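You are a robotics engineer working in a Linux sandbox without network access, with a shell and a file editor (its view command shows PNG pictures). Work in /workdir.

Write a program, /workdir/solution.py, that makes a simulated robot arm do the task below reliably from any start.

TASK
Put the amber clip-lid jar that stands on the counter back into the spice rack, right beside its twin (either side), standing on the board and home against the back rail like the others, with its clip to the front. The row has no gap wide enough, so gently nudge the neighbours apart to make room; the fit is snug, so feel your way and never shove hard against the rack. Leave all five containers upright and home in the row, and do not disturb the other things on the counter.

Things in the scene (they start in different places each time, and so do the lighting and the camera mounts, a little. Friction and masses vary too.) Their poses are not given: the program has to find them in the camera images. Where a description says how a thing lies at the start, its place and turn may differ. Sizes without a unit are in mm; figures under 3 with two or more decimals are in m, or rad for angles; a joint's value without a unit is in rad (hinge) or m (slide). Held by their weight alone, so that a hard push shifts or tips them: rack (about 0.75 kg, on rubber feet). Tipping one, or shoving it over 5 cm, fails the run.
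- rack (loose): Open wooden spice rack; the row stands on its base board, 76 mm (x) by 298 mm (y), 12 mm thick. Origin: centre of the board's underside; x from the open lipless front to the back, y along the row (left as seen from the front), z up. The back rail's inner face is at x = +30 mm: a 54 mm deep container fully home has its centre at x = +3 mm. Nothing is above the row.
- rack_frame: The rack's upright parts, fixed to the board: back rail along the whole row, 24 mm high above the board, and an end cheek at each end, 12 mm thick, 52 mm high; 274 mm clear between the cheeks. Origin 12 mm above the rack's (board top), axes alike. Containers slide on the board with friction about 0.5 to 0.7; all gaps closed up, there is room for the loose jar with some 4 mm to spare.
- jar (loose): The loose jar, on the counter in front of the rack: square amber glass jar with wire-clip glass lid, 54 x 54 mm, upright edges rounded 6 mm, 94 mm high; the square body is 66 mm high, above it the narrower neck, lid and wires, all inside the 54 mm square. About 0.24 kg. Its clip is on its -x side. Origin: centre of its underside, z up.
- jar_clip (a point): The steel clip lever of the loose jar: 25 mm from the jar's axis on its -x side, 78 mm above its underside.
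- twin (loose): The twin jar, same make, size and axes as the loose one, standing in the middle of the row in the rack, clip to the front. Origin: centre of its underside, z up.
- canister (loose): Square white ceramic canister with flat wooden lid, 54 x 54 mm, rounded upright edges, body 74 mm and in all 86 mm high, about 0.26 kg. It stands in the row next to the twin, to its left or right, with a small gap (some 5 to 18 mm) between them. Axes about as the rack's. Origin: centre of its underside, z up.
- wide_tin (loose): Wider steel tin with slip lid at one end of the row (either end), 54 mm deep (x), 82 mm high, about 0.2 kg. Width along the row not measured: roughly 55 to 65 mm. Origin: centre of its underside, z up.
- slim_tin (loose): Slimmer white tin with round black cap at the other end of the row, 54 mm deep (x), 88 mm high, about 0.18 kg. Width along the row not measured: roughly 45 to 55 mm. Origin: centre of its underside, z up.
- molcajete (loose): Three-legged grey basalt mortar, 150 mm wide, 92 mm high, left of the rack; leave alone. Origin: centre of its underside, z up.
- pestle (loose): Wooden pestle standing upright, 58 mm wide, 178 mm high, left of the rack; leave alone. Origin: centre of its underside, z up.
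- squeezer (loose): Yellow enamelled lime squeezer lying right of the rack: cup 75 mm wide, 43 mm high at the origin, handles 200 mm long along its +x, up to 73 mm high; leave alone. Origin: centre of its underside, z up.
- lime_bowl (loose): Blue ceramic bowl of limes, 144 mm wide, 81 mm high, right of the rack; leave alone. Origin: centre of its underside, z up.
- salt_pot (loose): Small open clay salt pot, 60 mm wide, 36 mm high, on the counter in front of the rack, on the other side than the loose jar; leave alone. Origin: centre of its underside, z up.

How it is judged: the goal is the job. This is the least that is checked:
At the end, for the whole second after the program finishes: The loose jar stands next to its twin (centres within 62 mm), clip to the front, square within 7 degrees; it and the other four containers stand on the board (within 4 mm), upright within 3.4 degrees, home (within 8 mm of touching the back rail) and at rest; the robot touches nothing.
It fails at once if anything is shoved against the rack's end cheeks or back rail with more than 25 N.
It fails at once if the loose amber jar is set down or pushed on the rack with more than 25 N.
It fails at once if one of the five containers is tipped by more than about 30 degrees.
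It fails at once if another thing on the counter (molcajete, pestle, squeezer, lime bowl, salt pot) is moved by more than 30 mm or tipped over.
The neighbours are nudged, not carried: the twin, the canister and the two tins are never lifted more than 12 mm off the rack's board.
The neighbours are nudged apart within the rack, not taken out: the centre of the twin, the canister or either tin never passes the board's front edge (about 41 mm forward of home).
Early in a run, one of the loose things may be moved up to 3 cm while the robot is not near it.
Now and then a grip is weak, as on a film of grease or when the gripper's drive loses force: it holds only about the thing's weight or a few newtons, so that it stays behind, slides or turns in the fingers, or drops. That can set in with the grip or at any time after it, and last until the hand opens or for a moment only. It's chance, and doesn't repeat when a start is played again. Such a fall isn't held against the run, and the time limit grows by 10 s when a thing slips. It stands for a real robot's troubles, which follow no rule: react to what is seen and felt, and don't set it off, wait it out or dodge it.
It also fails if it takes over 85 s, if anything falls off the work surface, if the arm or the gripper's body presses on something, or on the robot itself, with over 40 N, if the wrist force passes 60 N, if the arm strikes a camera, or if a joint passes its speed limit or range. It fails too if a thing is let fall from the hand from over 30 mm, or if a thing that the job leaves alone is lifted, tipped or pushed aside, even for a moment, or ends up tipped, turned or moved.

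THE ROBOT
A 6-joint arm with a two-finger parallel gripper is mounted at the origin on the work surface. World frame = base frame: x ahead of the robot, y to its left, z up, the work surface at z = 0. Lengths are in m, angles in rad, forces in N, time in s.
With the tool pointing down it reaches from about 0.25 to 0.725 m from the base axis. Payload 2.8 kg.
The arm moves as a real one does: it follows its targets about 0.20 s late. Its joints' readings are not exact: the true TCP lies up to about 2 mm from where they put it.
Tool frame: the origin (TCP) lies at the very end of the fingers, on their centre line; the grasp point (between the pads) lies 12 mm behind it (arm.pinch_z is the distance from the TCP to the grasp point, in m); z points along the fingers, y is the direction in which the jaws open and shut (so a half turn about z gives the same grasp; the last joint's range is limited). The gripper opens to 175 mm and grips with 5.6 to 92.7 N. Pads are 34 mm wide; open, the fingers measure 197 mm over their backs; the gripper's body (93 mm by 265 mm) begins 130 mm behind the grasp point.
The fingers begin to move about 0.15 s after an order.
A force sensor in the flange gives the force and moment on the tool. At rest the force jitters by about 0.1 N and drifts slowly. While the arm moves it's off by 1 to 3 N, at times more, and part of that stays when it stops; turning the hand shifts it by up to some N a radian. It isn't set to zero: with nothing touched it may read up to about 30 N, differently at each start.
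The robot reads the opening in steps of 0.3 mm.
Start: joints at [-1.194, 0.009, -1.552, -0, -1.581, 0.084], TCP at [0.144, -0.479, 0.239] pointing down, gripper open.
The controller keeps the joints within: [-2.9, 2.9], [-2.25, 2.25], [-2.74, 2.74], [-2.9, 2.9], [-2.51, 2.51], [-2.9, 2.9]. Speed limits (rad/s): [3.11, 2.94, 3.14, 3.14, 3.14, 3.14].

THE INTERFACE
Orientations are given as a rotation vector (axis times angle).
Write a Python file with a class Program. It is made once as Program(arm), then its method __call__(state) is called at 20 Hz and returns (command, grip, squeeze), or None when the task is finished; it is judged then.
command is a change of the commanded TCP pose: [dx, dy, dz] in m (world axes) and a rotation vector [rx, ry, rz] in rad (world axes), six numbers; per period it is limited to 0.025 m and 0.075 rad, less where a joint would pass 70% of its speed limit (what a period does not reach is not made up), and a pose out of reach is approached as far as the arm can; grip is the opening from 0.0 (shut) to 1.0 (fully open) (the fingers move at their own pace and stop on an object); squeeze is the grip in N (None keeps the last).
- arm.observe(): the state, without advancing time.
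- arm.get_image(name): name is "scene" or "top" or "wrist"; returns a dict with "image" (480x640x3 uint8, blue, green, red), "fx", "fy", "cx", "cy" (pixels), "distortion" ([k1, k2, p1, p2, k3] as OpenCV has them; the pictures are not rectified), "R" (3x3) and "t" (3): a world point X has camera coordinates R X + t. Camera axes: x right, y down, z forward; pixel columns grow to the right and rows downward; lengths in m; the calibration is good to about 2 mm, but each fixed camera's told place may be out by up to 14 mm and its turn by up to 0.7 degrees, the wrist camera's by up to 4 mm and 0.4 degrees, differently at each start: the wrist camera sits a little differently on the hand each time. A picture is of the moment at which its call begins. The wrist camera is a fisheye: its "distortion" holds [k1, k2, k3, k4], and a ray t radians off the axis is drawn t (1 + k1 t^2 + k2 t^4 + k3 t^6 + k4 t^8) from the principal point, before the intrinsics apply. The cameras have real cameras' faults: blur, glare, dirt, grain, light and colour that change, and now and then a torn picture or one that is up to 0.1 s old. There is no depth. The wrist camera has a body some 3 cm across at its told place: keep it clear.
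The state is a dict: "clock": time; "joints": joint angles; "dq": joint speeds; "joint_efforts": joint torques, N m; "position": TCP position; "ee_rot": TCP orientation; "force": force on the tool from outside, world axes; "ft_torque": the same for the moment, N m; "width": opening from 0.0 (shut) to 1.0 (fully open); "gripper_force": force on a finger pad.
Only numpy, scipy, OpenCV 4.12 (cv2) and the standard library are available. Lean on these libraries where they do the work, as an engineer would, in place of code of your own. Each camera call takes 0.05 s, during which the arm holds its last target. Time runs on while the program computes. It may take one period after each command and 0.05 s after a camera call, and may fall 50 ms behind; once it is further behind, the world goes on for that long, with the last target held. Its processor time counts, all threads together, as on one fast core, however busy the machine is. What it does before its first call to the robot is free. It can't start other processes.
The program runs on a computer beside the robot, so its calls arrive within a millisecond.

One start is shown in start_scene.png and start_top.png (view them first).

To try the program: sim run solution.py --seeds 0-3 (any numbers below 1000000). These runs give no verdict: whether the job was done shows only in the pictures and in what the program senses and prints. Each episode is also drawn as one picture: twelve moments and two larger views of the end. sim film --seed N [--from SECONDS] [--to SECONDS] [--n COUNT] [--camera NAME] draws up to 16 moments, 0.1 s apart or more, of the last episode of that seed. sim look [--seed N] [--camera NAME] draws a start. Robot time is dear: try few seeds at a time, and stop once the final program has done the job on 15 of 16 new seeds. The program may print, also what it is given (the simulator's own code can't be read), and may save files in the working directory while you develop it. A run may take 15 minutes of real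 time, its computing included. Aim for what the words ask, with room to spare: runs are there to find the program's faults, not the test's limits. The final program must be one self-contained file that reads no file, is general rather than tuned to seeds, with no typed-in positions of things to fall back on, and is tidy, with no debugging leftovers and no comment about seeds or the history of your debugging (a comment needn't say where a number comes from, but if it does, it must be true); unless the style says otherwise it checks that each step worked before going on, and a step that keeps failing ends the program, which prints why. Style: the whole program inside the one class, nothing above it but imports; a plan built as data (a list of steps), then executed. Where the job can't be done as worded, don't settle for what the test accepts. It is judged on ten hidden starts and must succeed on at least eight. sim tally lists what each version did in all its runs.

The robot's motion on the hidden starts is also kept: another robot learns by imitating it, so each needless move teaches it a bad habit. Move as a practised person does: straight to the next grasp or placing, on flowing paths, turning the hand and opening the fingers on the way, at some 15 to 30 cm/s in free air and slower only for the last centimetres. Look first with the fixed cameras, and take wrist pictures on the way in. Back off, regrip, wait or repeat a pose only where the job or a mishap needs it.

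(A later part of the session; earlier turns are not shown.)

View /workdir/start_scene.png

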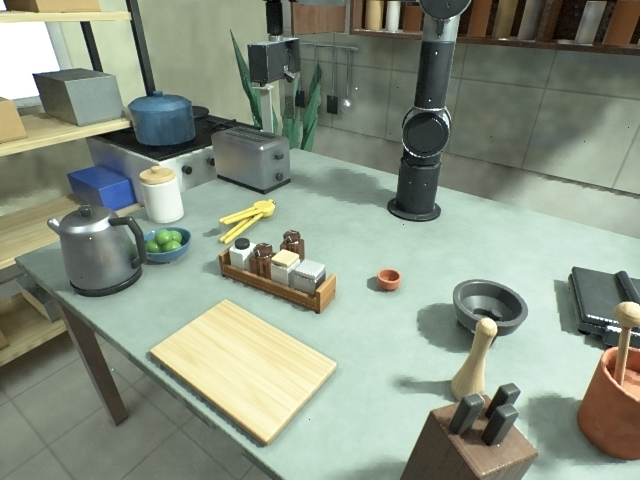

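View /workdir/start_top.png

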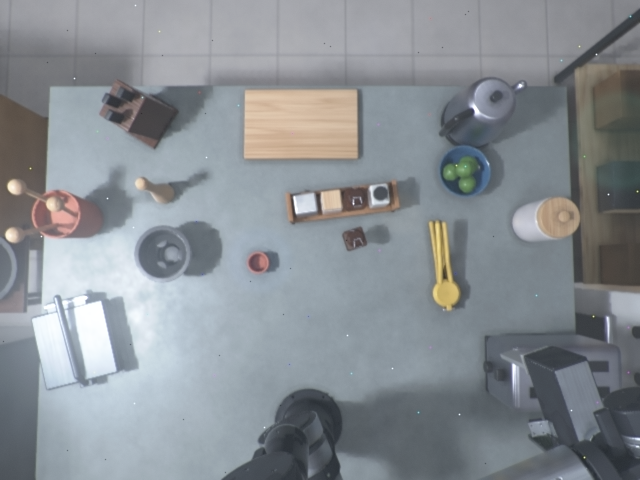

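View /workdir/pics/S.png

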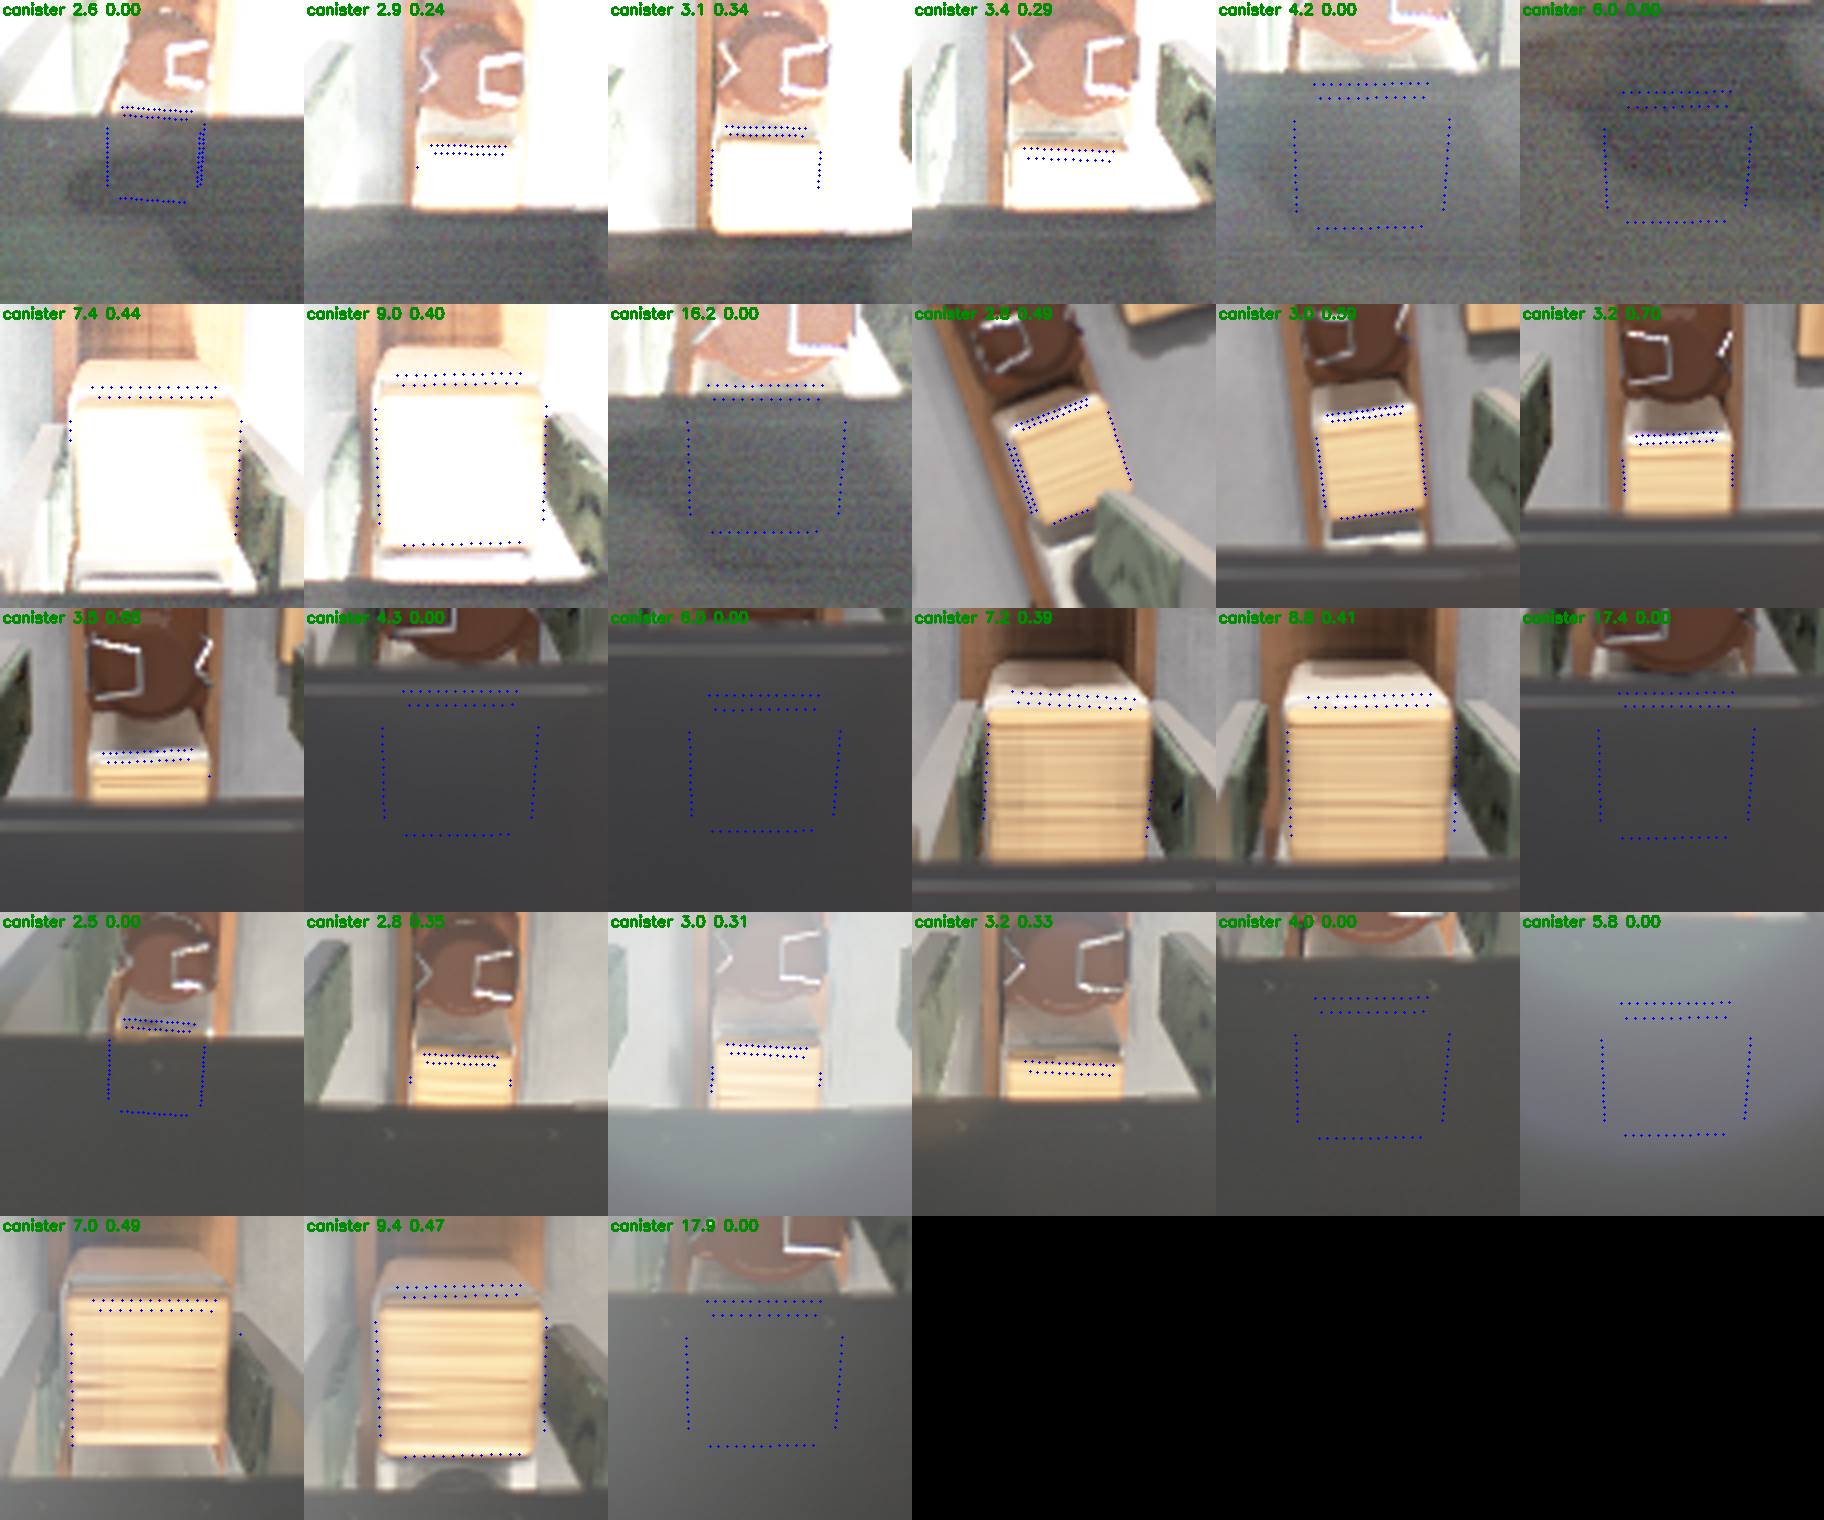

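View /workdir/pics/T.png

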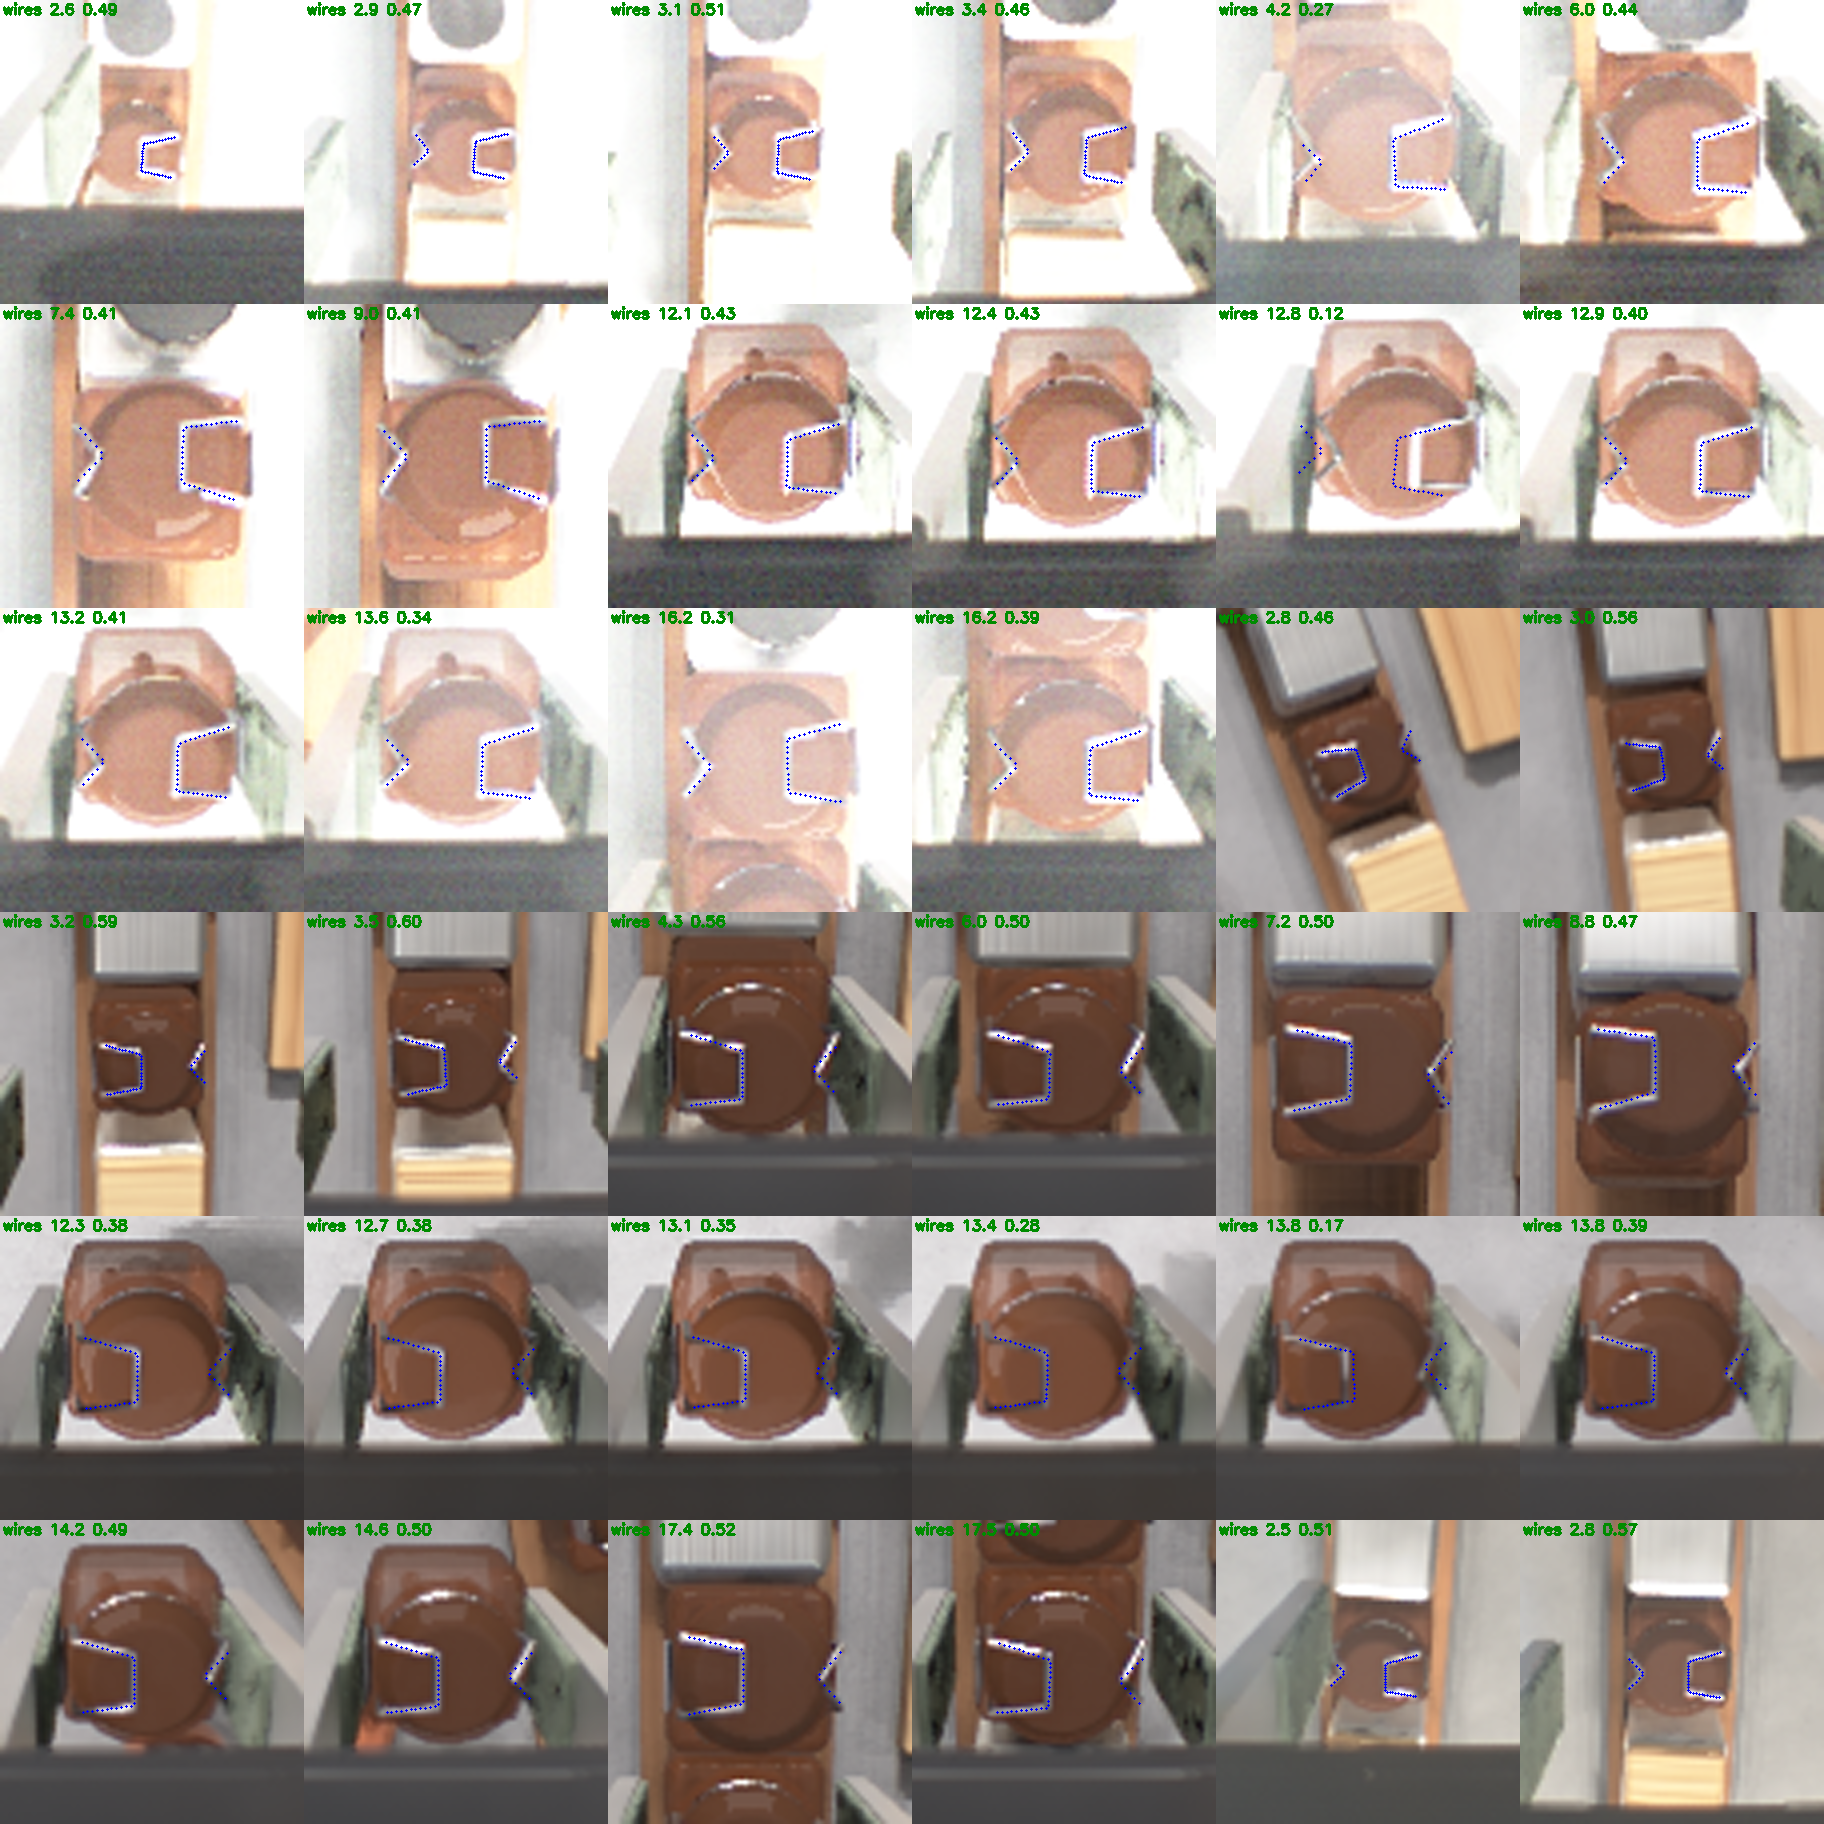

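```bash
cd /workdir; python3 - <<'E'
import pickle,glob,numpy as np,cv2
from scipy.spatial.transform import Rotation as Rot
np.set_printoptions(precision=1,suppress=True)
P,log,F=pickle.load(open('data/run_218248731.pkl','rb'));A=[]
for c in P:
    if c['name']!='wrist':continue
    st=c['st'];M=Rot.from_rotvec(st['ee_rot']).as_matrix()
    print('%.2f'%st['clock'],M.T@(-np.array(c['R']).T@c['t']-st['position'])*1e3,Rot.from_matrix(np.array(c['R'])@M).as_rotvec(degrees=True),'%.2f'%np.abs(st['dq']).max())
    if st['clock']<4 or 12.4<st['clock']<13: A.append(cv2.resize(c['image'][200:310,230:410],None,fx=3,fy=3,interpolation=cv2.INTER_CUBIC))
A+=[A[0]*0]*(-len(A)%3)
cv2.imwrite('pics/T.png',np.vstack([np.hstack(A[i:i+3]) for i in range(0,len(A),3)]))
E
```

View /workdir/pics/T.png

```text
2.65 [  74.    -7.2 -245.1] [  8.6   8.6 -89.2] 0.53
2.90 [  68.3  -12.1 -243.8] [  8.6   8.7 -89.6] 0.37
3.15 [  70.   -11.  -250.9] [  8.8   8.5 -89.5] 0.28
3.40 [  68.3  -12.1 -243.8] [  8.6   8.7 -89.6] 0.32
4.20 [  68.3  -12.1 -243.8] [  8.6   8.7 -89.6] 0.00
6.05 [  68.3  -12.1 -243.8] [  8.6   8.7 -89.6] 0.01
7.40 [  68.3  -12.1 -243.8] [  8.6   8.7 -89.6] 0.01
9.00 [  68.3  -12.1 -243.8] [  8.6   8.7 -89.6] 0.01
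10.40 [  68.3  -12.1 -243.8] [  8.6   8.7 -89.6] 1.51
10.65 [  68.3  -12.1 -243.8] [  8.6   8.7 -89.6] 1.43
10.90 [  68.3  -12.1 -243.8] [  8.6   8.7 -89.6] 0.28
11.15 [  68.3  -12.1 -243.8] [  8.6   8.7 -89.6] 0.34
11.40 [  68.3  -12.1 -243.8] [  8.6   8.7 -89.6] 0.36
12.10 [  68.3  -12.1 -243.8] [  8.6   8.7 -89.6] 0.00
12.45 [  68.3  -12.1 -243.8] [  8.6   8.7 -89.6] 0.12
12.80 [  65.7   -9.6 -241.4] [  9.    8.3 -85.5] 1.35
12.90 [  68.3  -12.1 -243.8] [  8.6   8.7 -89.6] 1.16
13.25 [  68.3  -12.1 -243.8] [  8.6   8.7 -89.6] 1.55
13.60 [  68.3  -12.1 -243.8] [  8.6   8.7 -89.6] 1.25
16.20 [  68.3  -12.1 -243.8] [  8.6   8.7 -89.6] 0.00
16.25 [  68.3  -12.1 -243.8] [  8.6   8.7 -89.6] 0.00
17.35 [  68.3  -12.1 -243.8] [  8.6   8.7 -89.6] 0.02
```

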